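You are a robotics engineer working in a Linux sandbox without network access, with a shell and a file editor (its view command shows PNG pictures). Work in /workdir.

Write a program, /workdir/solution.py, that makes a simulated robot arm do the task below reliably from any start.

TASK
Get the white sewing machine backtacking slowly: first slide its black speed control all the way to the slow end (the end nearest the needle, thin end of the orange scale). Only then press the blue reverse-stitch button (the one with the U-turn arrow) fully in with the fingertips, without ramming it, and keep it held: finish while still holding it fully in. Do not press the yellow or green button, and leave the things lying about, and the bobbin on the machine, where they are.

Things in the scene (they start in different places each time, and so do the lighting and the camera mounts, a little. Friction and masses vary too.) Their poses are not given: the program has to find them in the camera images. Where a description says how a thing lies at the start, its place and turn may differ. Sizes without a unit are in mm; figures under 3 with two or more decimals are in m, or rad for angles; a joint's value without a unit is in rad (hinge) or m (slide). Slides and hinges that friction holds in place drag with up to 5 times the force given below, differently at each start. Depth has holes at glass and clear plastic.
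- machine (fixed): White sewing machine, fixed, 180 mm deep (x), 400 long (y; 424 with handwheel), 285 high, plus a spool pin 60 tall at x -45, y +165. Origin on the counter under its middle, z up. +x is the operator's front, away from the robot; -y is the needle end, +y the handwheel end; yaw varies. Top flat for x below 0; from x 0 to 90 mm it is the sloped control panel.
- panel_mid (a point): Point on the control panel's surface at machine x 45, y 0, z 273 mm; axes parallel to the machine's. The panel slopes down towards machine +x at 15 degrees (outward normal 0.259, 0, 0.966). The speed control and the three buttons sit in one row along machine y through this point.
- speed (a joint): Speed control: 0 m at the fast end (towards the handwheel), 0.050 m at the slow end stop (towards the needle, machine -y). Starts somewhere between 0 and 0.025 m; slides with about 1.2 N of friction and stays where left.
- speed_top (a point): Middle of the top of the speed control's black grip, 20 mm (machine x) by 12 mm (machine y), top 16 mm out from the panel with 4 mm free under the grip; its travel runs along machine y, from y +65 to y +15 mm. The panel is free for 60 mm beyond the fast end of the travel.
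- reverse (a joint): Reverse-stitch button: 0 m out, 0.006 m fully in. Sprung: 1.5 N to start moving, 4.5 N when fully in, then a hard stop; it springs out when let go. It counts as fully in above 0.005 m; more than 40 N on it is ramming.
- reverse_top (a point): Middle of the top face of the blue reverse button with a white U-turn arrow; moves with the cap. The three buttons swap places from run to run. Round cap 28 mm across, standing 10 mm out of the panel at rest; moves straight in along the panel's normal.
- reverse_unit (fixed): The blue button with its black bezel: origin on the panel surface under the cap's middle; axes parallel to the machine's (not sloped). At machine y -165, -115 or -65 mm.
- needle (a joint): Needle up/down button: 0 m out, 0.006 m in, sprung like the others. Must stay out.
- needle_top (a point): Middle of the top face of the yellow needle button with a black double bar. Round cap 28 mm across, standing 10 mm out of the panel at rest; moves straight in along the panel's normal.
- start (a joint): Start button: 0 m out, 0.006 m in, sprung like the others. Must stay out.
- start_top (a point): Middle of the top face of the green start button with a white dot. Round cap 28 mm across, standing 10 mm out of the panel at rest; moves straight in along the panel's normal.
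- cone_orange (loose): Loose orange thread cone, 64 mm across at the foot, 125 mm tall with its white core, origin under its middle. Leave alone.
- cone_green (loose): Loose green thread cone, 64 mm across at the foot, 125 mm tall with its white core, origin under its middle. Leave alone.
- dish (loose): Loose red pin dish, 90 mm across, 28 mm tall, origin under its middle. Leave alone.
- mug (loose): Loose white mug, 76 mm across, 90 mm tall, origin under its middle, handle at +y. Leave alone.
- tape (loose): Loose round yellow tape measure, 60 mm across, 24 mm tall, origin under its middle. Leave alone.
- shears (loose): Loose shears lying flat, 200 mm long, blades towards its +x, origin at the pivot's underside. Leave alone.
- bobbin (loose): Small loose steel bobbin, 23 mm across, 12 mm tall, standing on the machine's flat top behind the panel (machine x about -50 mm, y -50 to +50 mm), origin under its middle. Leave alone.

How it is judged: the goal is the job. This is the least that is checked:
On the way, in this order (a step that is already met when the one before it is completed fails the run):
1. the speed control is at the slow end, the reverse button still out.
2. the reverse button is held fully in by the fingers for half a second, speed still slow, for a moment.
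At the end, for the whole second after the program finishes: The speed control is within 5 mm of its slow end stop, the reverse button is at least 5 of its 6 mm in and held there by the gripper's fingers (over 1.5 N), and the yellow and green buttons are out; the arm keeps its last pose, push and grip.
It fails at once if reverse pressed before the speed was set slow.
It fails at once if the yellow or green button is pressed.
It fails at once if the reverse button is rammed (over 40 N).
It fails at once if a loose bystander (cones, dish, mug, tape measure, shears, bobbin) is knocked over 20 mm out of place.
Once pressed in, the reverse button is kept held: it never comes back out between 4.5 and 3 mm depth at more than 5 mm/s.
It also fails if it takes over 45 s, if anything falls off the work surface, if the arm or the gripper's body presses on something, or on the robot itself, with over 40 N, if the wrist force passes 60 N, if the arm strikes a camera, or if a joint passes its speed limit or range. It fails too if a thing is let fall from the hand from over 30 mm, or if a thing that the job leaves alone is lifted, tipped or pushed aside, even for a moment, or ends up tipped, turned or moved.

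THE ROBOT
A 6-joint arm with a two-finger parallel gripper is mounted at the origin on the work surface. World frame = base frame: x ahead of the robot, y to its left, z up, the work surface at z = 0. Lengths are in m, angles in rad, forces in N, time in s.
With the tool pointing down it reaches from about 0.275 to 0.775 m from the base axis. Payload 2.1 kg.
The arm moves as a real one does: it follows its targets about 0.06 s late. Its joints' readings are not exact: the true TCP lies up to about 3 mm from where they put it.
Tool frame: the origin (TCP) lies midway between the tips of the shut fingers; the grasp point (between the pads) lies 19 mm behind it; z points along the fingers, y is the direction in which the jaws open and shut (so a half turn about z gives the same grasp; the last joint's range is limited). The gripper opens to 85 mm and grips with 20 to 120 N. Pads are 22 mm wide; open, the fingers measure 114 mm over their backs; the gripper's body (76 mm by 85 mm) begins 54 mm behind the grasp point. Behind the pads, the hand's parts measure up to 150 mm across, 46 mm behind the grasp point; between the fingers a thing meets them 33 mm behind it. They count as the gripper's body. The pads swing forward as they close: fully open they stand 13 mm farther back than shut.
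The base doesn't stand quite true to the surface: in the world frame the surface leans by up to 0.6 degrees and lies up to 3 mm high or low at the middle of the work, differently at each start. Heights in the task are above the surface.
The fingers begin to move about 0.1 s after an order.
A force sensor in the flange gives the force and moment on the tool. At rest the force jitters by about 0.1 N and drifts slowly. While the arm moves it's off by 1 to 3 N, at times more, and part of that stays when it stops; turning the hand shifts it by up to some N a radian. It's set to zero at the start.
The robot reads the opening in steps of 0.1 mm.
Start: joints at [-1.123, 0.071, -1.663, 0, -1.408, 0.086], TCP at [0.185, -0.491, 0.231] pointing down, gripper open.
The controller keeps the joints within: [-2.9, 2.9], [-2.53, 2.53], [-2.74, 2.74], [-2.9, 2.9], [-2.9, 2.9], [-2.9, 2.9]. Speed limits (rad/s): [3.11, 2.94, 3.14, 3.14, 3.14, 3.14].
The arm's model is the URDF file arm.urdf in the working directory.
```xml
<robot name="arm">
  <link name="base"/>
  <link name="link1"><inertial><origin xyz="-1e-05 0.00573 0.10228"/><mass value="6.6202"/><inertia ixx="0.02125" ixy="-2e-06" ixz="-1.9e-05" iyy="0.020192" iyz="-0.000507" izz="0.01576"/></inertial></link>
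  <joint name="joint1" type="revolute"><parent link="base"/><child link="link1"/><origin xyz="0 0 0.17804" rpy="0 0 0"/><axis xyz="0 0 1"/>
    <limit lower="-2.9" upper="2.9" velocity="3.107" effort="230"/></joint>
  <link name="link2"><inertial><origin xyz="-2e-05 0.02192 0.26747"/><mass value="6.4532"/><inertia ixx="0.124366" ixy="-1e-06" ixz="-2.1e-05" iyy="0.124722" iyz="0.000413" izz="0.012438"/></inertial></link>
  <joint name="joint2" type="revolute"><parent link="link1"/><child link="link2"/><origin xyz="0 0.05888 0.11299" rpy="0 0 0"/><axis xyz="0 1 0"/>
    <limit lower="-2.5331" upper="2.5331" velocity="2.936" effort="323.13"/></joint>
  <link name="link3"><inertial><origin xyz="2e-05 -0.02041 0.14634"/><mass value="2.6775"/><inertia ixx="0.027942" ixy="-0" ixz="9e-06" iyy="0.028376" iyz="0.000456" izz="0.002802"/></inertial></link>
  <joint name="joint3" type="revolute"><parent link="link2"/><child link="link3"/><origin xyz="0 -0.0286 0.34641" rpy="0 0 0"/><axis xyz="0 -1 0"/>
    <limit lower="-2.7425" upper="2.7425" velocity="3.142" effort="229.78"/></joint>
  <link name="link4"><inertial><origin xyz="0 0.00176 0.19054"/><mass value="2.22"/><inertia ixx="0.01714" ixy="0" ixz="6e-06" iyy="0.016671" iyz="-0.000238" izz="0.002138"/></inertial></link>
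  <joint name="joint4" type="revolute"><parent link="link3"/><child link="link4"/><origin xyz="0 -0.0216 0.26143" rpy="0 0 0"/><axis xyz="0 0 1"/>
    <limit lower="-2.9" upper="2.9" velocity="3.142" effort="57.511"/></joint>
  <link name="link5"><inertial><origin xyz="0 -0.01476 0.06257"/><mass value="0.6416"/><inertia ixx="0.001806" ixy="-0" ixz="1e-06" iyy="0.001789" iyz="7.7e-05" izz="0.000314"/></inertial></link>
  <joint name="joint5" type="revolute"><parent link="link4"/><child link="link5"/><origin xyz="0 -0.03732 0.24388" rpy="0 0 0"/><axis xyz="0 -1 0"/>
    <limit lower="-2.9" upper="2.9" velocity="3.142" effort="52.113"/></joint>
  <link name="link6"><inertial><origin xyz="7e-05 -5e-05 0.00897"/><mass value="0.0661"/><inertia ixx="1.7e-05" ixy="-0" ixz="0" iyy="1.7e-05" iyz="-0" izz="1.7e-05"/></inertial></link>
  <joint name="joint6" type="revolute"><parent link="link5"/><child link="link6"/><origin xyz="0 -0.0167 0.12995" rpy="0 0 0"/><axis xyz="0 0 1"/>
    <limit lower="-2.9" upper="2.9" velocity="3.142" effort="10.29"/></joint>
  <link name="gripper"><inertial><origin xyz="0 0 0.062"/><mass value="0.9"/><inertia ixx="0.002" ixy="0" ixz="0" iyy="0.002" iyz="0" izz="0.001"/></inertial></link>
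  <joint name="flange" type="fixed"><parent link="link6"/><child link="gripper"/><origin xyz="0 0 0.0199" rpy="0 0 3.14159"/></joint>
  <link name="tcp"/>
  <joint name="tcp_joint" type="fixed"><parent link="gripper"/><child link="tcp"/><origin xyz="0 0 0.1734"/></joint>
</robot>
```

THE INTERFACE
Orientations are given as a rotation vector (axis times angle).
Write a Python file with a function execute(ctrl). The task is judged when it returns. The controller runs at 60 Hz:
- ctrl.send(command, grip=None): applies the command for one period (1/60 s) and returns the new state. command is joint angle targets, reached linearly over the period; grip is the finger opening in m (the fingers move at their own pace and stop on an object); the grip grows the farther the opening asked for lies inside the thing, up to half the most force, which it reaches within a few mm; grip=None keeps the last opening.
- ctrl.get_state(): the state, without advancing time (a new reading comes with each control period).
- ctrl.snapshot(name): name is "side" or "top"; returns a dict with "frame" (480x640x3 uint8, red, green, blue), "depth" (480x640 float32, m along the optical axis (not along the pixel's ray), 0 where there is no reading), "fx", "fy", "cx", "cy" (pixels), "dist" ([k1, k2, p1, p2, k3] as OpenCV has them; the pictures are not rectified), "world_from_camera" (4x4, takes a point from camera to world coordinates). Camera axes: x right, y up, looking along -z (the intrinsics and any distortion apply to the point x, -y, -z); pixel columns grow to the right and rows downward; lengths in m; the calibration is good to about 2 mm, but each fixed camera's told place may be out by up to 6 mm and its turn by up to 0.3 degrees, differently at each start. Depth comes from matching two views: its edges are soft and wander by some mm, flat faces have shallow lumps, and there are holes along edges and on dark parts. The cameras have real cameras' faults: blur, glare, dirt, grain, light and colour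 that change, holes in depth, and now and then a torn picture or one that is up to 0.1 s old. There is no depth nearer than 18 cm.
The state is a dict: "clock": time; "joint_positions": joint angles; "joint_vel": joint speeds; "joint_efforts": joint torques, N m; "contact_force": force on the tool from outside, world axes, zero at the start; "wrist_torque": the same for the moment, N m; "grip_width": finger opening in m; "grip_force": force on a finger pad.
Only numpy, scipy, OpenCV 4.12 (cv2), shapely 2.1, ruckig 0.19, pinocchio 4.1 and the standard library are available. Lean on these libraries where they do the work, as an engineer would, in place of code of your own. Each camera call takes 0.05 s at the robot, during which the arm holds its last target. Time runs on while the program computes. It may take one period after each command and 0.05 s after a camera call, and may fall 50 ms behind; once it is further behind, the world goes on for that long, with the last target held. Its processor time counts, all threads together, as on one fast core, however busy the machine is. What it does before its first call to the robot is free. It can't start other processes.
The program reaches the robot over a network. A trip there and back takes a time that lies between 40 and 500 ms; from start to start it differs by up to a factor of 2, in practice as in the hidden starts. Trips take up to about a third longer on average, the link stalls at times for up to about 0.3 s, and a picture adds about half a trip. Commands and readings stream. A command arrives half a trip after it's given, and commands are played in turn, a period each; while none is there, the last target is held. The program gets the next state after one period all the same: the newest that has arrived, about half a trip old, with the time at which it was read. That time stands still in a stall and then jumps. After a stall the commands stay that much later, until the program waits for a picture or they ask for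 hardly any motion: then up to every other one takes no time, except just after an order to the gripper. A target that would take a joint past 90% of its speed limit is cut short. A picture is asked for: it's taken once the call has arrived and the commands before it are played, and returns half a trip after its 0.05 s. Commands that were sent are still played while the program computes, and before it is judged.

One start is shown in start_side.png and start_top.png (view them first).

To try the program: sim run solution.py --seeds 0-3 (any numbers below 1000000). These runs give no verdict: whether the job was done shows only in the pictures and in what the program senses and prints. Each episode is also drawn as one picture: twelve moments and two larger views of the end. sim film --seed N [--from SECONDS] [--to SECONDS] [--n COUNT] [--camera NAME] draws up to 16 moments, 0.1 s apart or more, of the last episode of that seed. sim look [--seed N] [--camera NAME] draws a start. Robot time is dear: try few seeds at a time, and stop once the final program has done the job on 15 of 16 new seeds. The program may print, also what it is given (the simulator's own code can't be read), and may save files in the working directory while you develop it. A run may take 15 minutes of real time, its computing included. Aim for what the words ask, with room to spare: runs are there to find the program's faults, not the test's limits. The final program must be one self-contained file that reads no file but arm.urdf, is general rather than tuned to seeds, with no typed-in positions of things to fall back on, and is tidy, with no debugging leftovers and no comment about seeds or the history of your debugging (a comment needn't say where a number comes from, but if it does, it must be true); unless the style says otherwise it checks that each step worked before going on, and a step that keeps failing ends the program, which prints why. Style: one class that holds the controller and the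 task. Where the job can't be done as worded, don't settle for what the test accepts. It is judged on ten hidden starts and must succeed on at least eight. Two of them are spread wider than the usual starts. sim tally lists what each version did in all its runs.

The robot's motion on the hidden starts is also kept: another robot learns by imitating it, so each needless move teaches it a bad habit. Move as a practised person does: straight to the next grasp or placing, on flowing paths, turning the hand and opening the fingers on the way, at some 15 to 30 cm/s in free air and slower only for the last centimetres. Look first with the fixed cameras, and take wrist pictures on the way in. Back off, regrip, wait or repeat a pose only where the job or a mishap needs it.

View /workdir/start_side.png

View /workdir/start_top.png

```bash
cd /workdir; ls -la; sim --help; cat arm.urdf | head -50; nproc; python -V
```

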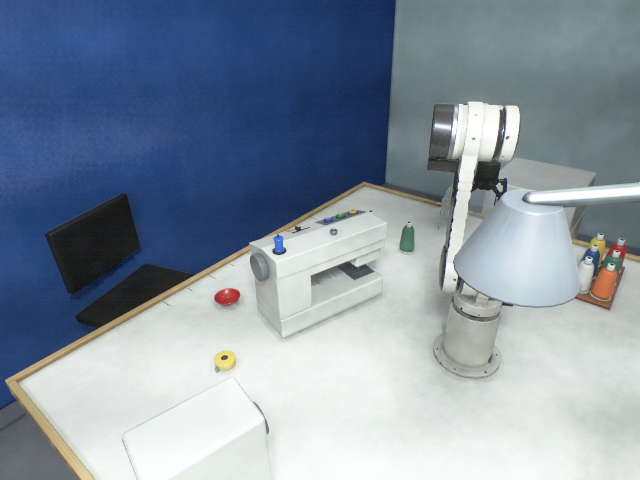

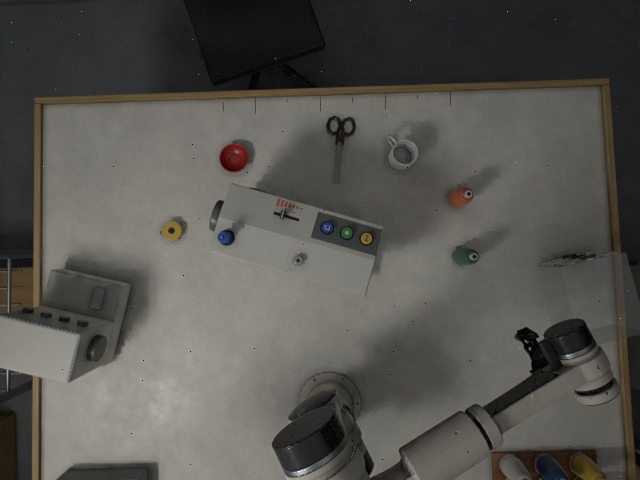

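```text
total 780
drwxr-xr-x  3 agent agent   4096 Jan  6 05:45 .
drwxr-xr-x 23 root  root    4096 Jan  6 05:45 ..
-rw-r--r--  1 agent agent   3038 Jan  1  1970 arm.urdf
drwxr-xr-x  2 agent agent   4096 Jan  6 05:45 pics
-rw-r--r--  1 agent agent 402406 Jan  1  1970 start_side.png
-rw-r--r--  1 agent agent 376809 Jan  1  1970 start_top.png
usage: sim [-h] {run,look,film,tally} ...

positional arguments:
  {run,look,film,tally}

options:
  -h, --help            show this help message and exit
<robot name="arm">
  <link name="base"/>
  <link name="link1"><inertial><origin xyz="-1e-05 0.00573 0.10228"/><mass value="6.6202"/><inertia ixx="0.02125" ixy="-2e-06" ixz="-1.9e-05" iyy="0.020192" iyz="-0.000507" izz="0.01576"/></inertial></link>
  <joint name="joint1" type="revolute"><parent link="base"/><child link="link1"/><origin xyz="0 0 0.17804" rpy="0 0 0"/><axis xyz="0 0 1"/>
    <limit lower="-2.9" upper="2.9" velocity="3.107" effort="230"/></joint>
  <link name="link2"><inertial><origin xyz="-2e-05 0.02192 0.26747"/><mass value="6.4532"/><inertia ixx="0.124366" ixy="-1e-06" ixz="-2.1e-05" iyy="0.124722" iyz="0.000413" izz="0.012438"/></inertial></link>
  <joint name="joint2" type="revolute"><parent link="link1"/><child link="link2"/><origin xyz="0 0.05888 0.11299" rpy="0 0 0"/><axis xyz="0 1 0"/>
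    <limit lower="-2.5331" upper="2.5331" velocity="2.936" effort="323.13"/></joint>
  <link name="link3"><inertial><origin xyz="2e-05 -0.02041 0.14634"/><mass value="2.6775"/><inertia ixx="0.027942" ixy="-0" ixz="9e-06" iyy="0.028376" iyz="0.000456" izz="0.002802"/></inertial></link>
  <joint name="joint3" type="revolute"><parent link="link2"/><child link="link3"/><origin xyz="0 -0.0286 0.34641" rpy="0 0 0"/><axis xyz="0 -1 0"/>
    <limit lower="-2.7425" upper="2.7425" velocity="3.142" effort="229.78"/></joint>
  <link name="link4"><inertial><origin xyz="0 0.00176 0.19054"/><mass value="2.22"/><inertia ixx="0.01714" ixy="0" ixz="6e-06" iyy="0.016671" iyz="-0.000238" izz="0.002138"/></inertial></link>
  <joint name="joint4" type="revolute"><parent link="link3"/><child link="link4"/><origin xyz="0 -0.0216 0.26143" rpy="0 0 0"/><axis xyz="0 0 1"/>
    <limit lower="-2.9" upper="2.9" velocity="3.142" effort="57.511"/></joint>
  <link name="link5"><inertial><origin xyz="0 -0.01476 0.06257"/><mass value="0.6416"/><inertia ixx="0.001806" ixy="-0" ixz="1e-06" iyy="0.001789" iyz="7.7e-05" izz="0.000314"/></inertial></link>
  <joint name="joint5" type="revolute"><parent link="link4"/><child link="link5"/><origin xyz="0 -0.03732 0.24388" rpy="0 0 0"/><axis xyz="0 -1 0"/>
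    <limit lower="-2.9" upper="2.9" velocity="3.142" effort="52.113"/></joint>
  <link name="link6"><inertial><origin xyz="7e-05 -5e-05 0.00897"/><mass value="0.0661"/><inertia ixx="1.7e-05" ixy="-0" ixz="0" iyy="1.7e-05" iyz="-0" izz="1.7e-05"/></inertial></link>
  <joint name="joint6" type="revolute"><parent link="link5"/><child link="link6"/><origin xyz="0 -0.0167 0.12995" rpy="0 0 0"/><axis xyz="0 0 1"/>
    <limit lower="-2.9" upper="2.9" velocity="3.142" effort="10.29"/></joint>
  <link name="gripper"><inertial><origin xyz="0 0 0.062"/><mass value="0.9"/><inertia ixx="0.002" ixy="0" ixz="0" iyy="0.002" iyz="0" izz="0.001"/></inertial></link>
  <joint name="flange" type="fixed"><parent link="link6"/><child link="gripper"/><origin xyz="0 0 0.0199" rpy="0 0 3.14159"/></joint>
  <link name="tcp"/>
  <joint name="tcp_joint" type="fixed"><parent link="gripper"/><child link="tcp"/><origin xyz="0 0 0.1734"/></joint>
</robot>4
Python 3.13.15
```

```bash
cd /workdir; sim run --help; sim look --help; sim film --help; ls pics; mkdir -p data; cat > grab.py <<'E'
import numpy as np, pickle, time, os
def execute(ctrl):
    s=ctrl.get_state(); print(s)
    out={'state':s,'top':[],'side':[]}
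    for n in ['top','top','top','side']:
        out[n].append(ctrl.snapshot(n)); print(n,ctrl.get_state()['clock'])
    k=len(os.listdir('data'))
    pickle.dump(out,open('data/%d_%d.pkl'%(k,os.getpid()),'wb'))
    print({k:v for k,v in out['top'][0].items() if k not in('frame','depth')})
E
sim run grab.py --seeds 0-3; ls data pics
```

```text
usage: sim run [-h] [--seeds SEEDS] [--film] program

positional arguments:
  program

options:
  -h, --help     show this help message and exit
  --seeds SEEDS
  --film
usage: sim look [-h] [--seed SEED] [--camera CAMERA]

options:
  -h, --help       show this help message and exit
  --seed SEED
  --camera CAMERA
usage: sim film [-h] [--seed SEED] [--from START] [--to STOP] [--n N]
                [--camera CAMERA]

options:
  -h, --help       show this help message and exit
  --seed SEED
  --from START
  --to STOP
  --n N
  --camera CAMERA
seed 0: ran (2.23 s)
  peaks (forces smoothed over 0.04 s; joint_speed as a share of its limit): {'wrist_N': 0.02, 'joint_speed': 0.0}
  printed:
    {'clock': 0.0, 'joint_positions': array([-1.12350520e+00,  7.06267296e-02, -1.66373429e+00,  7.23215453e-05,
           -1.40770946e+00,  8.64825203e-02]), 'joint_vel': array([ 1.28511617e-03, -9.20074748e-04, -2.06314597e-03, -1.22419911e-03,
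           -1.81120022e-03, -4.08151423e-05]), 'joint_efforts': array([-6.16132509e-02, -2.75855813e+01,  2.13975700e+01, -7.99681689e-01,
            3.81285640e-03,  7.34121664e-03]), 'contact_force': array([0., 0., 0.]), 'wrist_torque': array([-4.07764706e-05, -5.73737968e-04,  3.47060064e-04]), 'grip_force': 0.0, 'grip_width': 0.08544500000000001}
    top 0.1583
    top 0.3917
    top 0.6417
    side 0.8583
    {'fx': 489.59, 'fy': 489.59, 'cx': 316.41, 'cy': 217.19, 'dist': array([0., 0., 0., 0., 0.]), 'world_from_camera': array([[-0.00734982,  0.99635949, -0.08493374,  0.45398189],
           [-0.99996551, -0.00765162, -0.00322833,  0.00494011],
           [-0.00386646,  0.08490708,  0.99638137,  1.45302388],
           [ 0.        ,  0.        ,  0.        ,  1.        ]])}
seed 1: ran (2.17 s)
  peaks (forces smoothed over 0.04 s; joint_speed as a share of its limit): {'wrist_N': 0.03, 'joint_speed': 0.0}
  printed:
    {'clock': 0.0, 'joint_positions': array([-1.12350214e+00,  7.09495887e-02, -1.66374503e+00,  6.09880496e-05,
           -1.40770670e+00,  8.65040892e-02]), 'joint_vel': array([-0.00029278,  0.00043945, -0.00193058,  0.00029383,  0.00280061,
            0.00176868]), 'joint_efforts': array([ 1.92680687e-01, -2.39789298e+01,  2.13917345e+01, -7.73339143e-01,
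            1.86816008e-02,  1.70308961e-02]), 'contact_force': array([0., 0., 0.]), 'wrist_torque': array([0.00664995, 0.00443304, 0.00250577]), 'grip_force': 0.0, 'grip_width': 0.08544500000000001}
    top 0.1583
    top 0.3833
    top 0.5917
    side 0.8083
    {'fx': 489.59, 'fy': 489.59, 'cx': 316.41, 'cy': 217.19, 'dist': array([0., 0., 0., 0., 0.]), 'world_from_camera': array([[-2.01389790e-02,  9.96141879e-01, -8.54153276e-02,
             4.48416823e-01],
           [-9.99794446e-01, -2.02654450e-02, -6.13696390e-04,
             2.44072023e-02],
           [-2.34230830e-03,  8.53854110e-02,  9.96345244e-01,
             1.47225923e+00],
           [ 0.00000000e+00,  0.00000000e+00,  0.00000000e+00,
             1.00000000e+00]])}
seed 2: ran (2.48 s)
  peaks (forces smoothed over 0.04 s; joint_speed as a share of its limit): {'wrist_N': 0.04, 'joint_speed': 0.0}
  printed:
    {'clock': 0.0, 'joint_positions': array([-1.12348520e+00,  7.06346677e-02, -1.66332705e+00,  7.21092835e-05,
           -1.40771649e+00,  8.65105823e-02]), 'joint_vel': array([-0.00074743, -0.00138292,  0.0014825 ,  0.00043547,  0.00113329,
           -0.0013725 ]), 'joint_efforts': array([-1.19137235e-01, -2.76140902e+01,  2.39998960e+01, -8.05337001e-01,
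            7.49508743e-03, -1.31318479e-02]), 'contact_force': array([0., 0., 0.]), 'wrist_torque': array([-0.00010208,  0.00096609,  0.00072852]), 'grip_force': 0.0, 'grip_width': 0.08544500000000001}
    top 0.2583
    top 0.5333
    top 0.8
    side 1.1083
    {'fx': 489.59, 'fy': 489.59, 'cx': 316.41, 'cy': 217.19, 'dist': array([0., 0., 0., 0., 0.]), 'world_from_camera': array([[ 0.0145511 ,  0.99566591, -0.09185679,  0.44505607],
           [-0.99975781,  0.01600449,  0.01510557,  0.03031175],
           [ 0.01651023,  0.09161474,  0.99565765,  1.47607846],
           [ 0.        ,  0.        ,  0.        ,  1.        ]])}
seed 3: ran (2.07 s)
  peaks (forces smoothed over 0.04 s; joint_speed as a share of its limit): {'wrist_N': 0.03, 'joint_speed': 0.0}
  printed:
    {'clock': 0.0, 'joint_positions': array([-1.12349134e+00,  7.06316105e-02, -1.66333527e+00,  7.22356339e-05,
           -1.40769421e+00,  8.64997140e-02]), 'joint_vel': array([-1.23983579e-03,  9.00184596e-04,  6.10844626e-05,  1.17570926e-03,
           -1.52066251e-04, -1.46548131e-03]), 'joint_efforts': array([-2.30968650e-01, -2.78829880e+01,  2.39530809e+01, -7.96558590e-01,
           -1.00720326e-03, -2.53866565e-03]), 'contact_force': array([0., 0., 0.]), 'wrist_torque': array([-0.00523514,  0.00081997,  0.00399088]), 'grip_force': 0.0, 'grip_width': 0.08544500000000001}
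    top 0.1417
    top 0.35
    top 0.5333
    side 0.725
    {'fx': 489.59, 'fy': 489.59, 'cx': 316.41, 'cy': 217.19, 'dist': array([0., 0., 0., 0., 0.]), 'world_from_camera': array([[ 0.02347621,  0.99709089, -0.0725164 ,  0.44603179],
           [-0.99967554,  0.0226961 , -0.01156314,  0.01950797],
           [-0.00988366,  0.07276433,  0.99730019,  1.47431662],
           [ 0.        ,  0.        ,  0.        ,  1.        ]])}
4 run
data:
0_924.pkl
1_919.pkl
2_925.pkl
3_923.pkl

pics:
```

```bash
cd /workdir; cat > v.py <<'E'
import pickle,glob,cv2,numpy as np
rows=[]
for f in sorted(glob.glob('data/*.pkl')):
    d=pickle.load(open(f,'rb')); s=d['top'][0]
    T=s['world_from_camera']; v,u=np.mgrid[:480,:640]; D=s['depth']
    P=np.stack([(u-s['cx'])/s['fx']*D,-(v-s['cy'])/s['fy']*D,-D],-1)@T[:3,:3].T+T[:3,3]
    z=np.where(D>0,P[...,2],0)
    c=cv2.applyColorMap(np.clip((z-0.24)/0.07*255,0,255).astype(np.uint8),cv2.COLORMAP_TURBO)
    a=s['frame'][160:320,190:430,::-1]; b=c[160:320,190:430]
    rows.append(np.hstack([cv2.resize(a,None,fx=4,fy=4,interpolation=cv2.INTER_CUBIC),cv2.resize(b,None,fx=4,fy=4,interpolation=cv2.INTER_NEAREST)]))
    print(d['side'][0]['world_from_camera'][:3,3],d['side'][0]['fx'],d['side'][0]['dist'])
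cv2.imwrite('a.png',np.vstack(rows[:2]));cv2.imwrite('b.png',np.vstack(rows[2:4]))
E
python v.py; ls -R . | head -40
```

View /workdir/a.png

View /workdir/b.png

```text
[-0.28099756  0.97475526  0.87928959] 429.355 [0. 0. 0. 0. 0.]
[-0.25162287  0.94847954  0.8944443 ] 429.355 [0. 0. 0. 0. 0.]
[-0.24472371  0.96826725  0.90687335] 429.355 [0. 0. 0. 0. 0.]
[-0.25756029  0.96528754  0.92717583] 429.355 [0. 0. 0. 0. 0.]
.:
a.png
arm.urdf
b.png
data
grab.py
pics
start_side.png
start_top.png
v.py

./data:
0_924.pkl
1_919.pkl
2_925.pkl
3_923.pkl

./pics:
```

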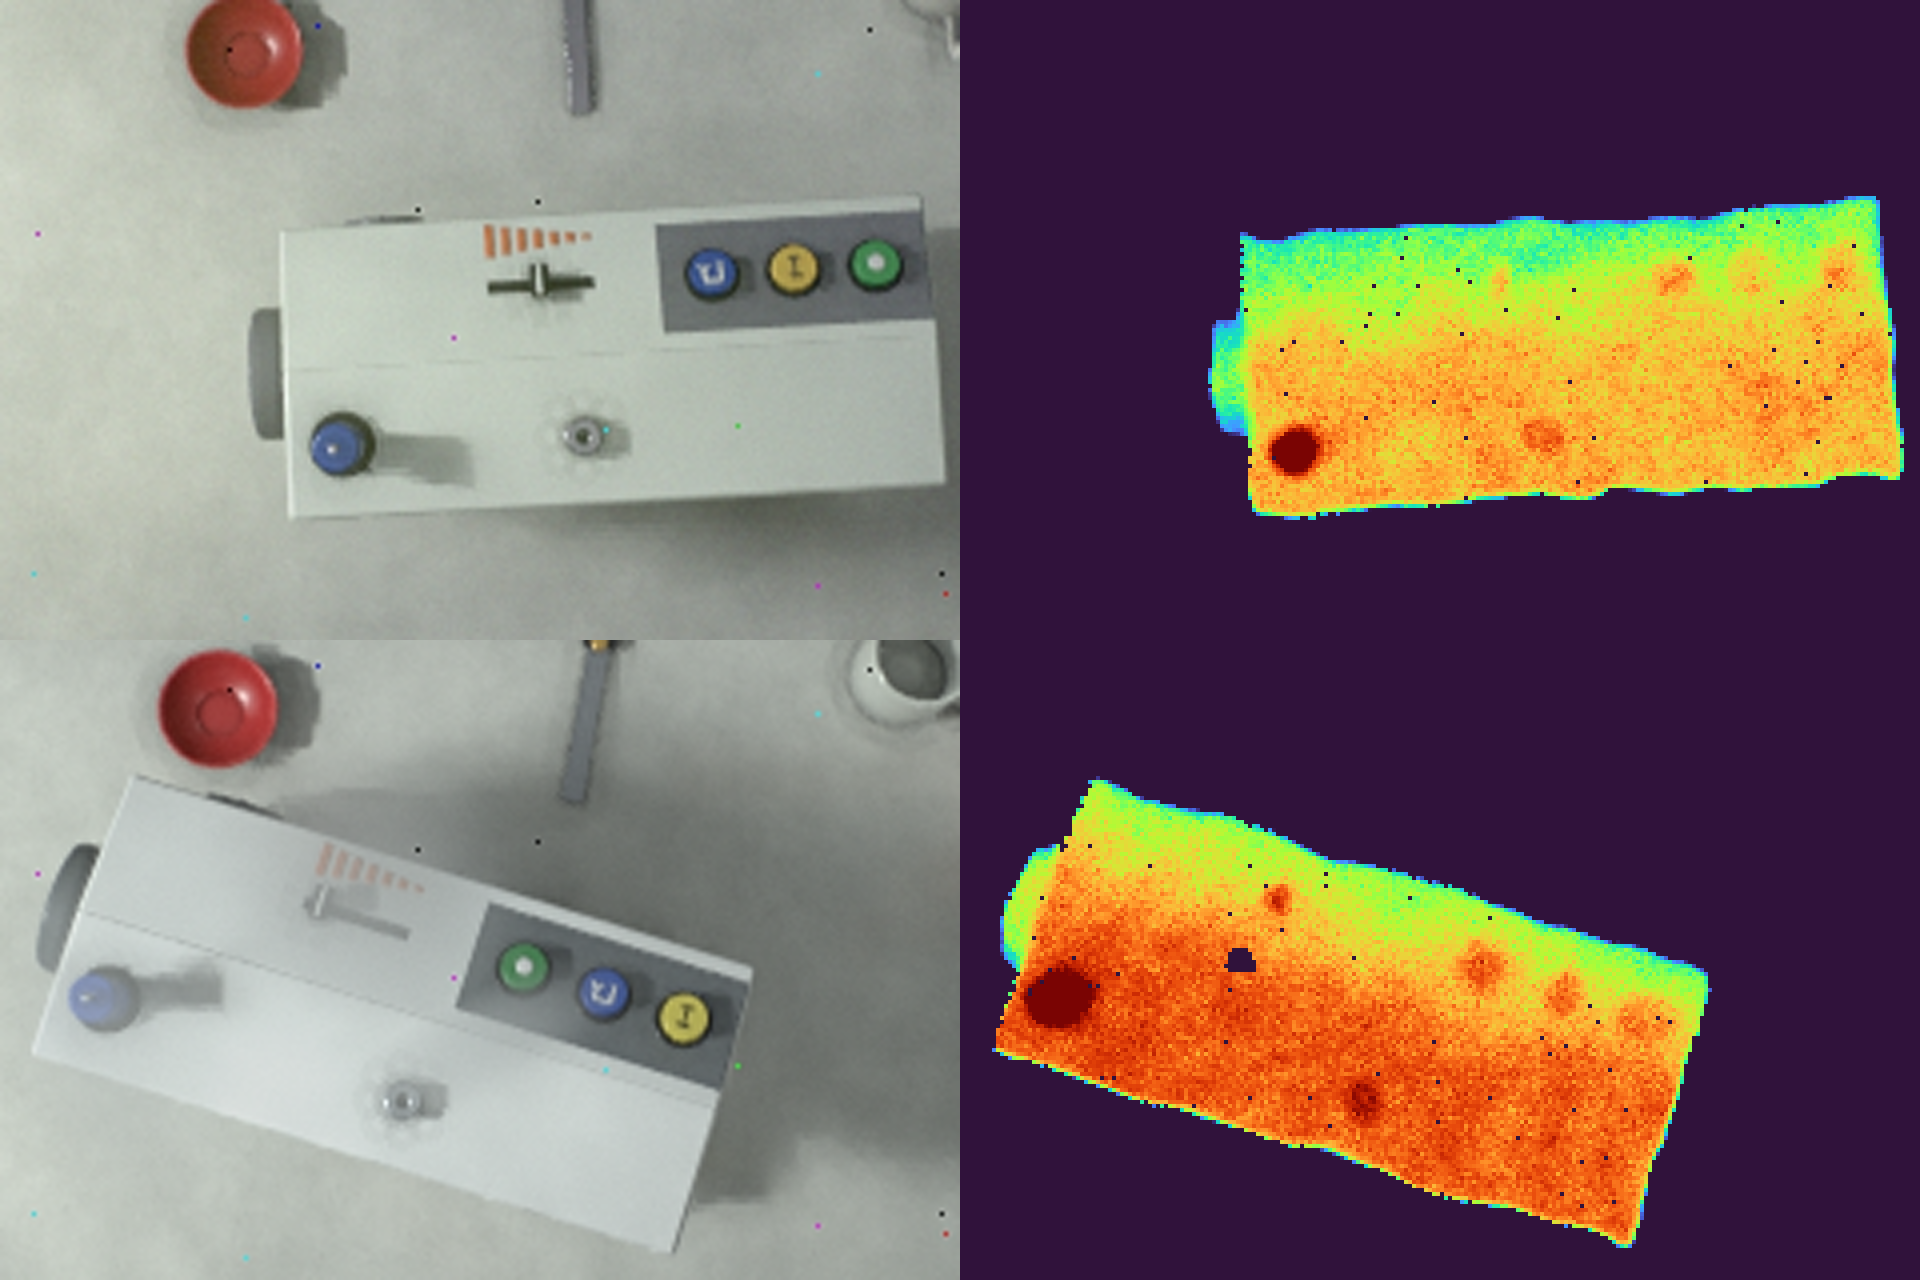

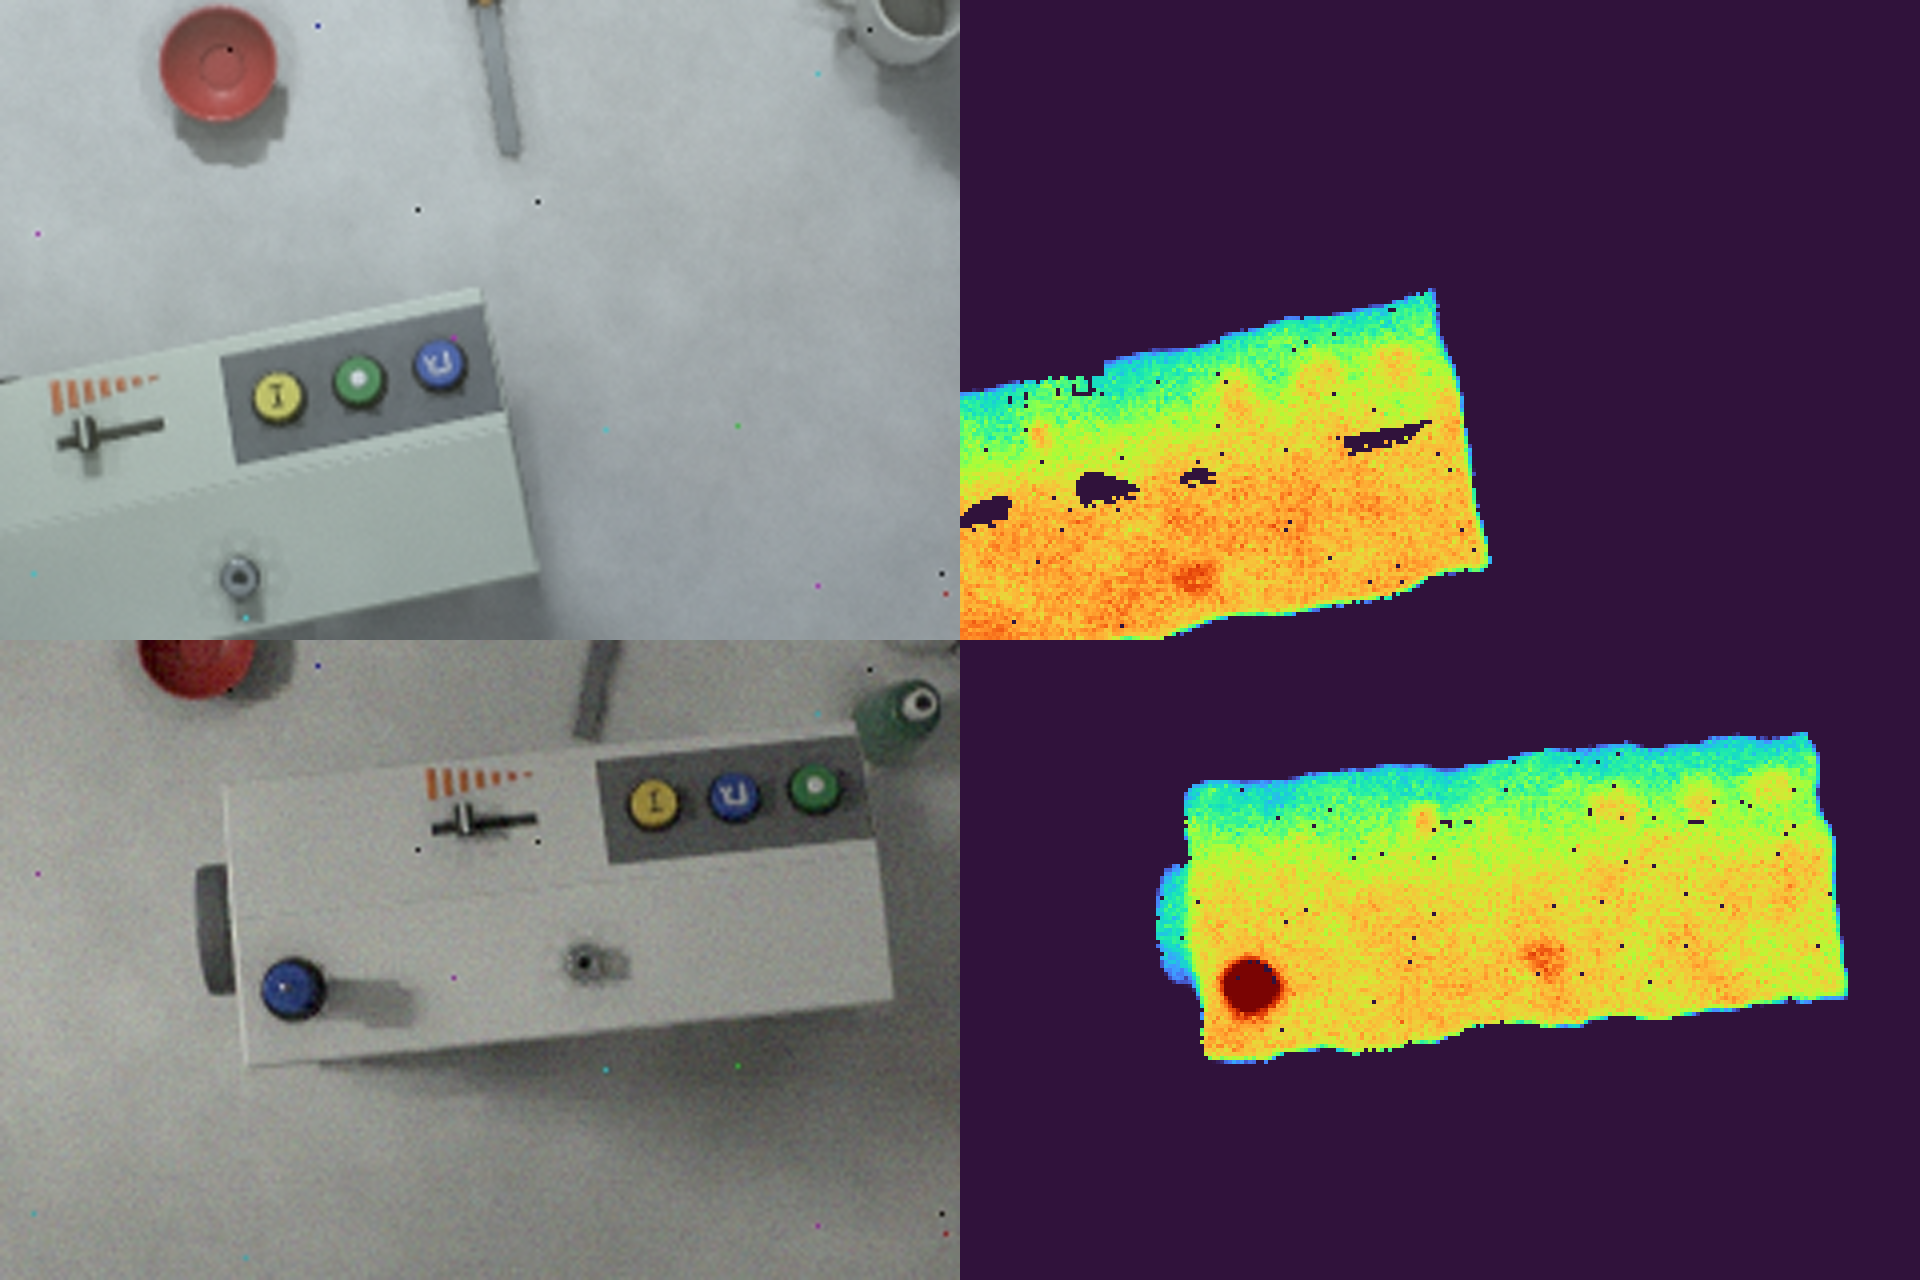

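```bash
cd /workdir; cat > solution.py <<'E'
"""Set the sewing machine's speed control to slow, then press and hold its reverse button."""
import itertools

import cv2
import numpy as np
import pinocchio as pin
from scipy.interpolate import BSpline
from scipy.optimize import least_squares
from scipy.spatial.transform import Rotation

DT = 1 / 60

# The machine, in its own frame.
TOP_HALF_SIZE = np.array([0.090, 0.200])
TOP_HEIGHT = 0.285
PANEL_MID = np.array([0.045, 0.0, 0.273])
PANEL_SLOPE = np.radians(15)

# The controls, in the panel frame: origin at PANEL_MID, y along the row, z out of the panel.
BUTTON_YS = (-0.165, -0.115, -0.065)
CAP_RADIUS, CAP_HEIGHT, CAP_TRAVEL = 0.014, 0.010, 0.006
FAST_Y, SLOW_Y = 0.065, 0.015
GRIP_HALF_LENGTH, GRIP_HEIGHT = 0.006, 0.016

# Directions in which the caps' colours differ from grey, over red, green and blue.
CAP_COLOURS = {"blue": (-0.6, -0.2, 0.8), "yellow": (0.5, 0.3, -0.8), "green": (-0.7, 0.7, 0.0)}


class StepFailed(Exception):
    """A step of the task did not work; the message says why."""


def panel_pose(x, y, yaw):
    """World pose of the panel frame for a machine standing at x, y, yaw."""
    machine = pin.SE3(pin.rpy.rpyToMatrix(0, 0, yaw), np.array([x, y, 0.0]))
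    return machine * pin.SE3(pin.rpy.rpyToMatrix(0, PANEL_SLOPE, 0), PANEL_MID)


def world_points(shot):
    """World position of every pixel of a picture, by its depth."""
    depth = shot["depth"]
    rows, cols = np.indices(depth.shape)
    points = np.stack([(cols - shot["cx"]) / shot["fx"] * depth,
                       (shot["cy"] - rows) / shot["fy"] * depth, -depth], axis=-1)
    camera = shot["world_from_camera"]
    return points @ camera[:3, :3].T + camera[:3, 3]


def colours_at(shot, points):
    """The picture's colours at a 2-D grid of world points."""
    camera = shot["world_from_camera"]
    local = (points - camera[:3, 3]) @ camera[:3, :3]
    cols = shot["cx"] - shot["fx"] * local[..., 0] / local[..., 2]
    rows = shot["cy"] + shot["fy"] * local[..., 1] / local[..., 2]
    return cv2.remap(shot["frame"].astype(np.float32), cols.astype(np.float32),
                     rows.astype(np.float32), cv2.INTER_LINEAR)


def find_machine(shot):
    """The machine's x, y and yaw, from the outline of its top in the depth picture."""
    points = world_points(shot)
    level = (shot["depth"] > 0) & (np.abs(points[..., 2] - TOP_HEIGHT) < 0.06)
    mask = cv2.morphologyEx(level.astype(np.uint8), cv2.MORPH_CLOSE, np.ones((3, 3), np.uint8))
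    mask = cv2.morphologyEx(mask, cv2.MORPH_OPEN, np.ones((7, 7), np.uint8))
    fits = []
    for contour in cv2.findContours(mask, cv2.RETR_EXTERNAL, cv2.CHAIN_APPROX_NONE)[0]:
        cols, rows = contour[:, 0].T
        outline = points[rows, cols, :2][level[rows, cols]]
        if len(outline) < 200:
            continue
        corners = cv2.boxPoints(cv2.minAreaRect(outline.astype(np.float32)))
        short = min(corners[1] - corners[0], corners[2] - corners[1], key=np.linalg.norm)
        middle = corners.mean(axis=0)
        front = short if short @ middle > 0 else -short

        def off_outline(pose):
            local = (outline - pose[:2]) @ pin.rpy.rpyToMatrix(0, 0, pose[2])[:2, :2]
            return (np.abs(local) - TOP_HALF_SIZE).max(axis=1)

        guess = np.array([*middle, np.arctan2(front[1], front[0])], float)
        fit = least_squares(off_outline, guess, loss="soft_l1", f_scale=0.003)
        fits.append((np.median(np.abs(fit.fun)), fit.x))
    misfit, pose = min(fits, key=lambda fit: fit[0], default=(np.inf, None))
    if misfit > 0.008:
        raise StepFailed("nothing in the top view has the machine's outline")
    return pose


def find_buttons(shot, panel):
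    """Refine the panel's pose on the three caps; returns it with the blue button's y."""
    step, reach, margin = 0.001, 0.020, 0.022
    span = np.arange(-reach - margin, reach + margin + step / 2, step)
    xs, ys = np.meshgrid(span, span, indexing="ij")
    near = round(margin / step)
    radius = step * np.hypot(*np.mgrid[-near:near + 1, -near:near + 1])
    cap = (radius > 0.5 * CAP_RADIUS) & (radius < CAP_RADIUS)
    surround = (radius > CAP_RADIUS) & (radius < margin)
    kernel = (cap / cap.sum() - surround / surround.sum()).astype(np.float32)

    response = {}
    for y in BUTTON_YS:
        grid = np.stack([xs, ys + y, np.full_like(xs, CAP_HEIGHT)], axis=-1)
        patch = colours_at(shot, grid @ panel.rotation.T + panel.translation)
        patch /= np.median(patch, axis=(0, 1)) + 1
        for name, direction in CAP_COLOURS.items():
            response[y, name] = cv2.matchTemplate(patch @ np.float32(direction), kernel, cv2.TM_CCORR)

    def total(order):
        return sum(response[pair] for pair in zip(BUTTON_YS, order))

    order = max(itertools.permutations(CAP_COLOURS), key=lambda order: total(order).max())
    peak = np.unravel_index(total(order).argmax(), total(order).shape)
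    blue_y = BUTTON_YS[order.index("blue")]
    shift = np.array(peak) * step - reach
    own = np.array([np.unravel_index(response[p].argmax(), response[p].shape) for p in zip(BUTTON_YS, order)])
    print(order, shift, (own-peak).tolist(), [[round(float(response[y,n][peak]),2) for n in CAP_COLOURS] for y in BUTTON_YS])
    return panel * pin.SE3(np.eye(3), np.array([*shift, 0.0])), blue_y
E
cat > p.py <<'E'
import pickle,glob,time,sys
from solution import *
rows=[]
for f in sorted(glob.glob('data/*.pkl')):
    d=pickle.load(open(f,'rb'))
    for s in d['top']:
        t=time.time(); m=find_machine(s); P,b=find_buttons(s,panel_pose(*m)); print(f,m.round(4),P.translation.round(4),b,round(time.time()-t,3))
    ys,xs=np.meshgrid(np.arange(.22,-.22,-.0005),np.arange(.06,-.06,-.0005))
    ims=[]
    for s in (d['top'][0],d['side'][0]):
        im=colours_at(s,np.stack([xs,ys,xs*0+.01],-1)@P.rotation.T+P.translation).astype(np.uint8)[...,::-1].copy()
        for y in BUTTON_YS: cv2.circle(im,(int((.22-y)/.0005),120),28,(0,0,255),1)
        cv2.line(im,(310,120),(410,120),(0,0,255),1); ims.append(im)
    rows.append(np.hstack(ims))
cv2.imwrite('a.png',np.vstack(rows))
E
python p.py
```

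View /workdir/a.png

```text
('green', 'yellow', 'blue') [-0.001 -0.001] [[0, 1], [0, 1], [0, 0]] [[-0.04, 0.08, 0.31], [-0.57, 0.55, -0.15], [0.36, -0.35, 0.08]]
data/0_924.pkl [ 0.4581 -0.0301  0.0808] [ 0.5021 -0.0275  0.2733] -0.065 0.07
('green', 'yellow', 'blue') [-0.001 -0.002] [[0, 0], [0, 0], [1, -1]] [[-0.04, 0.08, 0.32], [-0.57, 0.55, -0.15], [0.35, -0.34, 0.08]]
data/0_924.pkl [ 0.4572 -0.0283  0.0844] [ 0.5012 -0.0266  0.2733] -0.065 0.047
('green', 'yellow', 'blue') [-0.001 -0.001] [[0, 0], [0, 0], [0, 0]] [[-0.04, 0.08, 0.32], [-0.58, 0.55, -0.15], [0.36, -0.35, 0.08]]
data/0_924.pkl [ 0.4581 -0.0295  0.082 ] [ 0.5021 -0.0269  0.2733] -0.065 0.041
('yellow', 'blue', 'green') [-0.001 -0.004] [[-1, 0], [0, 0], [1, 0]] [[-0.6, 0.59, -0.1], [0.32, -0.31, 0.06], [-0.03, 0.05, 0.18]]
data/1_919.pkl [ 0.4716  0.079  -0.3024] [0.5125 0.0621 0.2733] -0.115 0.044
('yellow', 'blue', 'green') [ 0.    -0.003] [[0, 0], [0, 0], [0, 1]] [[-0.61, 0.59, -0.1], [0.32, -0.31, 0.06], [-0.03, 0.05, 0.18]]
data/1_919.pkl [ 0.4712  0.0782 -0.31  ] [0.5131 0.0616 0.273 ] -0.115 0.041
('yellow', 'blue', 'green') [-0.001 -0.003] [[0, 0], [0, 0], [1, 0]] [[-0.61, 0.6, -0.1], [0.32, -0.31, 0.06], [-0.03, 0.05, 0.17]]
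data/1_919.pkl [ 0.4715  0.0785 -0.3062] [0.5126 0.0624 0.2733] -0.115 0.04
('blue', 'green', 'yellow') [ 0.    -0.006] [[0, 0], [0, 0], [0, 0]] [[0.34, -0.33, 0.08], [-0.04, 0.07, 0.22], [-0.48, 0.47, -0.06]]
data/2_925.pkl [0.3929 0.2273 0.1828] [0.4382 0.2295 0.273 ] -0.165 0.035
('blue', 'green', 'yellow') [ 0.001 -0.008] [[-1, 0], [0, 0], [1, 0]] [[0.33, -0.32, 0.08], [-0.04, 0.07, 0.22], [-0.45, 0.44, -0.05]]
data/2_925.pkl [0.3894 0.2281 0.2016] [0.436  0.2295 0.2727] -0.165 0.047
('blue', 'green', 'yellow') [ 0.001 -0.007] [[0, 0], [0, 0], [0, 0]] [[0.35, -0.33, 0.08], [-0.04, 0.07, 0.22], [-0.47, 0.47, -0.05]]
data/2_925.pkl [0.3921 0.2282 0.1788] [0.4386 0.2295 0.2727] -0.165 0.05
('green', 'blue', 'yellow') [-0.002 -0.002] [[0, 0], [0, 0], [1, -1]] [[-0.03, 0.07, 0.29], [0.41, -0.4, 0.07], [-0.64, 0.62, -0.13]]
data/3_923.pkl [ 0.5445 -0.0156  0.1196] [ 0.5875 -0.0125  0.2735] -0.115 0.052
('green', 'blue', 'yellow') [-0.003  0.   ] [[0, 0], [0, 0], [0, 0]] [[-0.03, 0.07, 0.29], [0.42, -0.4, 0.09], [-0.65, 0.62, -0.14]]
data/3_923.pkl [ 0.5454 -0.0179  0.1231] [ 0.5872 -0.0127  0.2738] -0.115 0.047
('green', 'blue', 'yellow') [-0.003 -0.003] [[1, 0], [0, 1], [1, 0]] [[-0.03, 0.07, 0.28], [0.42, -0.41, 0.07], [-0.63, 0.62, -0.12]]
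data/3_923.pkl [ 0.5454 -0.0154  0.1191] [ 0.5876 -0.0134  0.2738] -0.115 0.042
```

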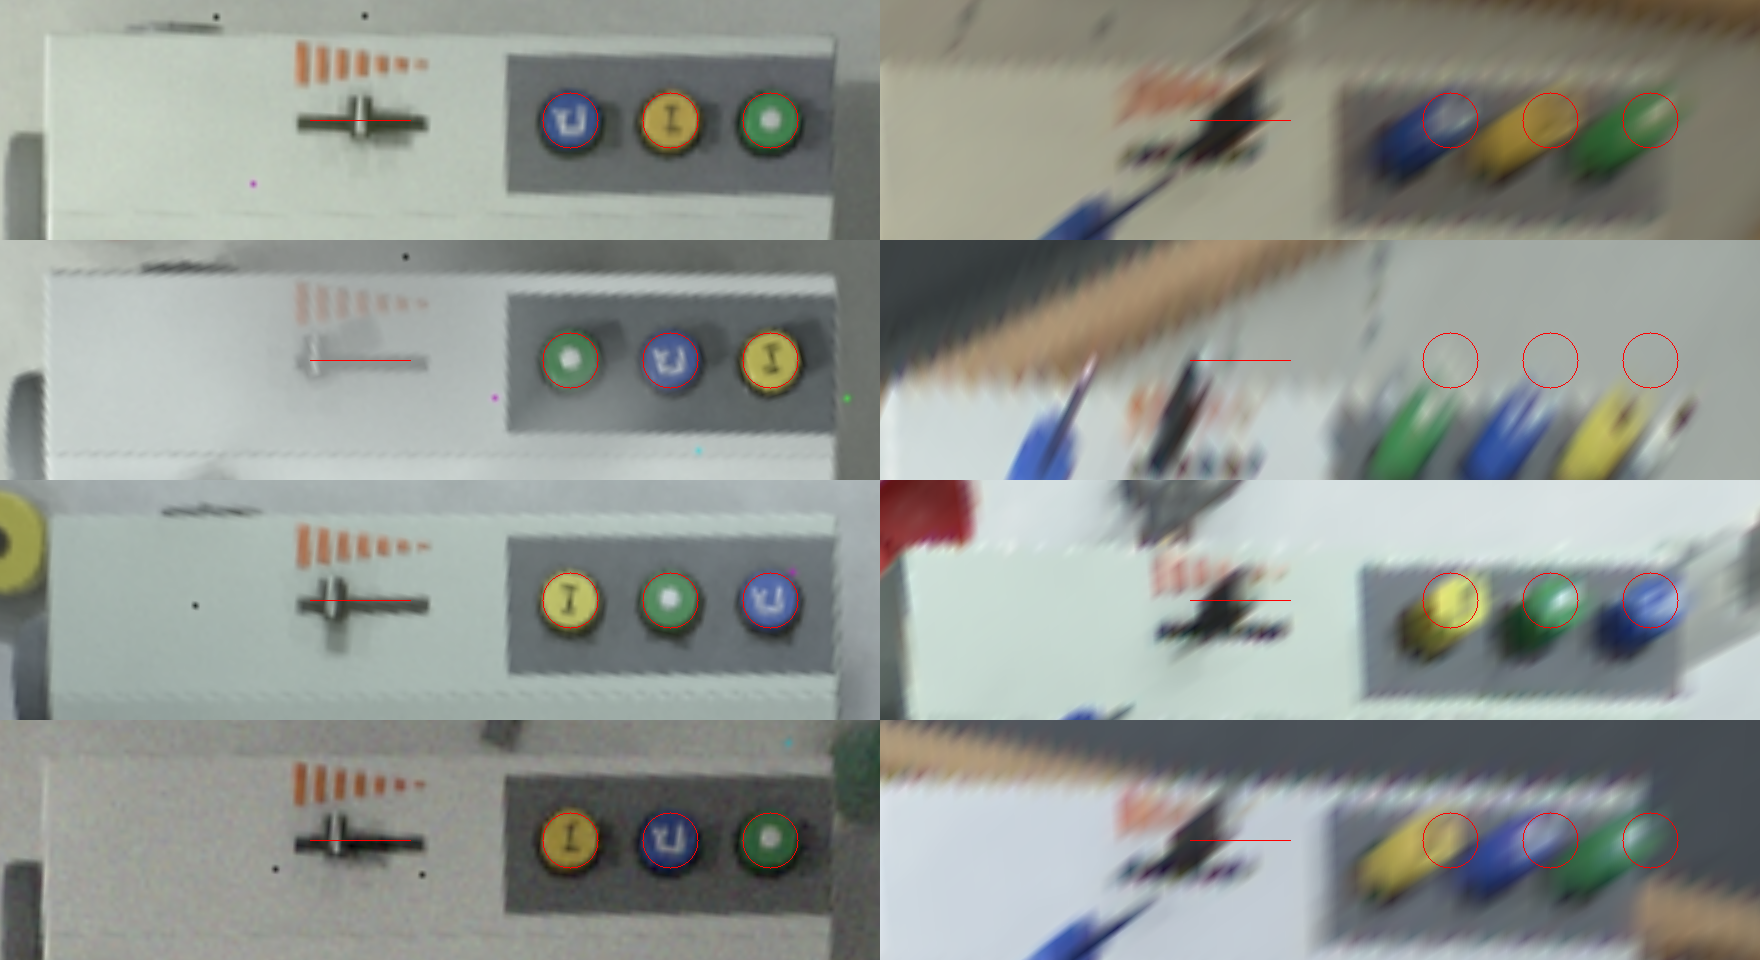

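```bash
cd /workdir; mkdir -p logs; sed -i 's/loss="soft_l1", f_scale=0.003/loss="cauchy", f_scale=0.003/' solution.py; python p.py | grep data
cp solution.py probe.py; cat >> probe.py <<'E'
import pickle,os
def execute(ctrl):
    M=pin.buildModelFromUrdf('arm.urdf'); D=M.createData(); fid=M.getFrameId('tcp')
    def fk(q): pin.framesForwardKinematics(M,D,q); return D.oMf[fid].copy()
    def ik(T,q):
        for _ in range(5):
            e=pin.log6(fk(q).actInv(T)).vector
            q=q+np.linalg.solve(pin.computeFrameJacobian(M,D,q,fid),e)
        return q
    s=ctrl.snapshot('top'); P,by=find_buttons(s,panel_pose(*find_machine(s)))
    S={'q':ctrl.get_state()['joint_positions'].copy()}; log=[]
    T0=P.actInv(fk(S['q']))
    R=max([np.diag([-1.,1,-1]),np.diag([1.,-1,-1])],key=lambda r:np.trace(r.T@T0.rotation)); print(R,T0)
    def send(p,r=R,tag=0):
        S['q']=ik(P*pin.SE3(r,np.array(p)),S['q']); S['p']=np.array(p); st=ctrl.send(S['q'],0.0)
        f=P.rotation.T@st['contact_force']
        log.append([tag,st['clock'],*p,*P.actInv(fk(st['joint_positions'])).translation,*f,*(P.rotation.T@st['wrist_torque']),st['grip_width']]); return f
    def mv(b,T,tag=0):
        a=S['p']
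        for u in np.linspace(0,1,int(T*60)): send(a+(np.array(b)-a)*(10*u**3-15*u**4+6*u**5),tag=tag)
    def wait(T,tag=0):
        for _ in range(int(T*60)): f=send(S['p'],tag=tag)
        return f
    def creep(d,v,L,F,tag):
        f0=wait(.5,tag); d=np.array(d,float)
        for _ in range(int(L/v*60)):
            f=send(S['p']+d*v*DT,tag=tag)
            if -(f-f0)@d>F: break
        wait(1,tag)
    a=T0.translation; w=pin.log3(T0.rotation.T@R)
    sp=BSpline([0]*4+[1]*4,[a,a+P.rotation.T@[0.05,0,0.22],[0,.05,.14],[0,.097,.03]],3)
    for u in np.linspace(0,1,240):
        u=10*u**3-15*u**4+6*u**5; send(sp(u),T0.rotation@pin.exp3(w*u))
    mv([0,.097,.010],.6)
    creep([0,0,-1],.004,.02,5,1)
    z=S['p'][2]; mv([0,.097,z+.008],.4)
    creep([0,-1,0],.02,.060,15,2)
    creep([0,-1,0],.004,.025,12,2)
    y=S['p'][1]; mv([0,y+.005,z+.008],.4); mv([0,y+.005,.04],.5); mv([0,by,.04],1.2); mv([0,by,z+.016],.6)
    creep([0,0,-1],.004,.02,10,3)
    wait(1,3); print(S['q'])
    np.save('logs/probe%d.npy'%len(os.listdir('logs')),np.array(log))
E
sim run probe.py --seeds 0-1; ls pics; python -c "import matplotlib"
```

```text
data/0_924.pkl [ 0.4588 -0.0314  0.0825] [ 0.5016 -0.0269  0.2735] -0.065 0.054
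data/0_924.pkl [ 0.4571 -0.0297  0.0763] [ 0.503  -0.0272  0.2727] -0.065 0.037
data/0_924.pkl [ 0.4602 -0.0312  0.092 ] [ 0.5011 -0.0274  0.274 ] -0.065 0.041
data/1_919.pkl [ 0.4709  0.0781 -0.3059] [0.512  0.062  0.2733] -0.115 0.042
data/1_919.pkl [ 0.47    0.0769 -0.3142] [0.5134 0.0617 0.2727] -0.115 0.036
data/1_919.pkl [ 0.471   0.0772 -0.3057] [0.5124 0.062  0.2733] -0.115 0.054
data/2_925.pkl [0.3928 0.2267 0.1809] [0.4379 0.2298 0.273 ] -0.165 0.043
data/2_925.pkl [0.3914 0.2262 0.184 ] [0.4375 0.2297 0.2727] -0.165 0.034
data/2_925.pkl [0.3918 0.2274 0.18  ] [0.4381 0.2298 0.2727] -0.165 0.035
data/3_923.pkl [ 0.5455 -0.017   0.126 ] [ 0.5874 -0.0127  0.2738] -0.115 0.031
data/3_923.pkl [ 0.546  -0.019   0.1307] [ 0.5866 -0.0127  0.274 ] -0.115 0.033
data/3_923.pkl [ 0.5461 -0.0184  0.1228] [ 0.5879 -0.0132  0.2738] -0.115 0.028
seed 0: ran (27.45 s)
  peaks (forces smoothed over 0.04 s; joint_speed as a share of its limit): {'wrist_N': 19.31, 'joint_speed': 0.34}
  printed:
    ('yellow', 'blue', 'green') [-0.001 -0.003] [[0, 0], [1, 0], [1, 1]] [[-0.61, 0.59, -0.1], [0.32, -0.31, 0.06], [-0.03, 0.05, 0.17]]
    [[ 1.  0.  0.]
     [ 0. -1.  0.]
     [ 0.  0. -1.]]   R =
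       0.597459   -0.759078    0.258543
      -0.785861   -0.618403 0.000401582
       0.159579   -0.203419      -0.966
      p =  -0.129139  -0.625705 -0.0783145
    
    [-0.04993058  0.16690646 -1.48340197  0.06658423 -1.74454126  0.25915309]
seed 1: ran (28.96 s)
  peaks (forces smoothed over 0.04 s; joint_speed as a share of its limit): {'wrist_N': 17.2, 'joint_speed': 0.49}
  printed:
    ('blue', 'green', 'yellow') [ 0.    -0.005] [[0, 0], [1, 0], [0, 0]] [[0.35, -0.33, 0.08], [-0.04, 0.07, 0.22], [-0.48, 0.48, -0.05]]
    [[ 1.  0.  0.]
     [ 0. -1.  0.]
     [ 0.  0. -1.]]   R =
       0.173082   -0.950334    0.258664
      -0.983855   -0.178967 0.000807913
      0.0455247   -0.254628   -0.965967
      p = -0.354391 -0.663639 -0.138583
    
    [ 0.23058044  0.1505043  -1.506413    0.01306656 -1.74615098  0.05032064]
seed 0 drawn, picture: /workdir/pics/film_6_0.png
seed 1 drawn, picture: /workdir/pics/film_6_1.png
2 run
film_6_0.png
film_6_1.png
Traceback (most recent call last):
  File "<string>", line 1, in <module>
    import matplotlib
ModuleNotFoundError: No module named 'matplotlib'
```

View /workdir/pics/film_6_0.png

```bash
cd /workdir; cat > l.py <<'E'
import numpy as np,sys
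np.set_printoptions(suppress=True,linewidth=200)
L=np.load(sys.argv[1]); n=int(sys.argv[2])
for i in range(0,len(L),n):
    r=L[i]; print(i,int(r[0]),'%.2f'%r[1],'c %.1f %.1f %.1f'%tuple(r[2:5]*1e3),' m %.1f %.1f %.1f'%tuple(r[5:8]*1e3),' f %.1f %.1f %.1f'%tuple(r[8:11]),' t %.2f %.2f %.2f'%tuple(r[11:14]),'%.1f'%(r[14]*1e3))
E
ls logs; python l.py logs/probe0.npy 10
```

```bash
cd /workdir; python l.py logs/probe1.npy 10
```

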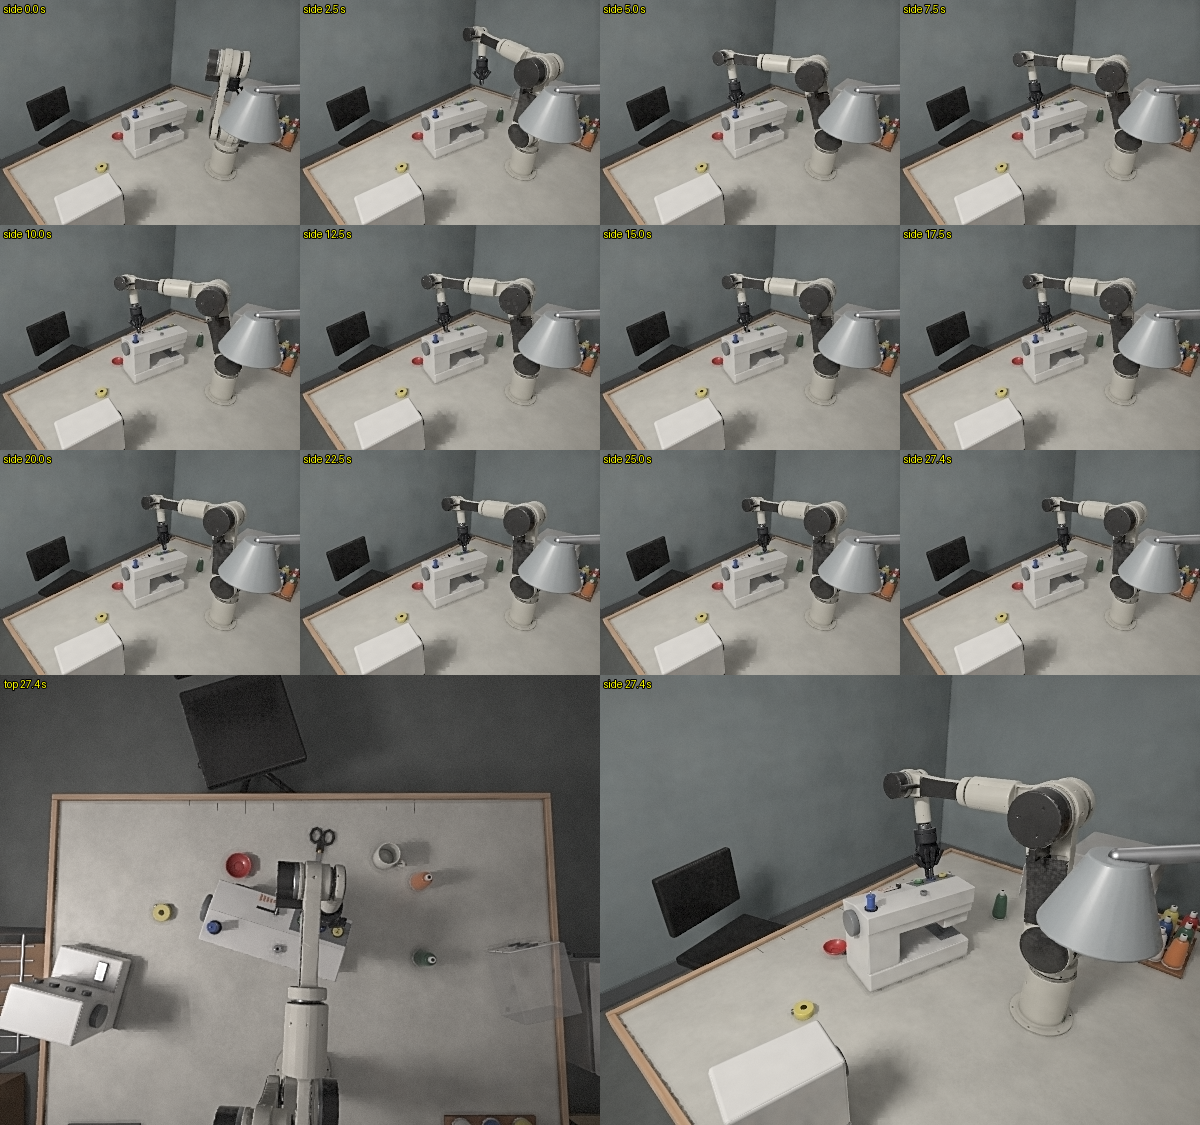

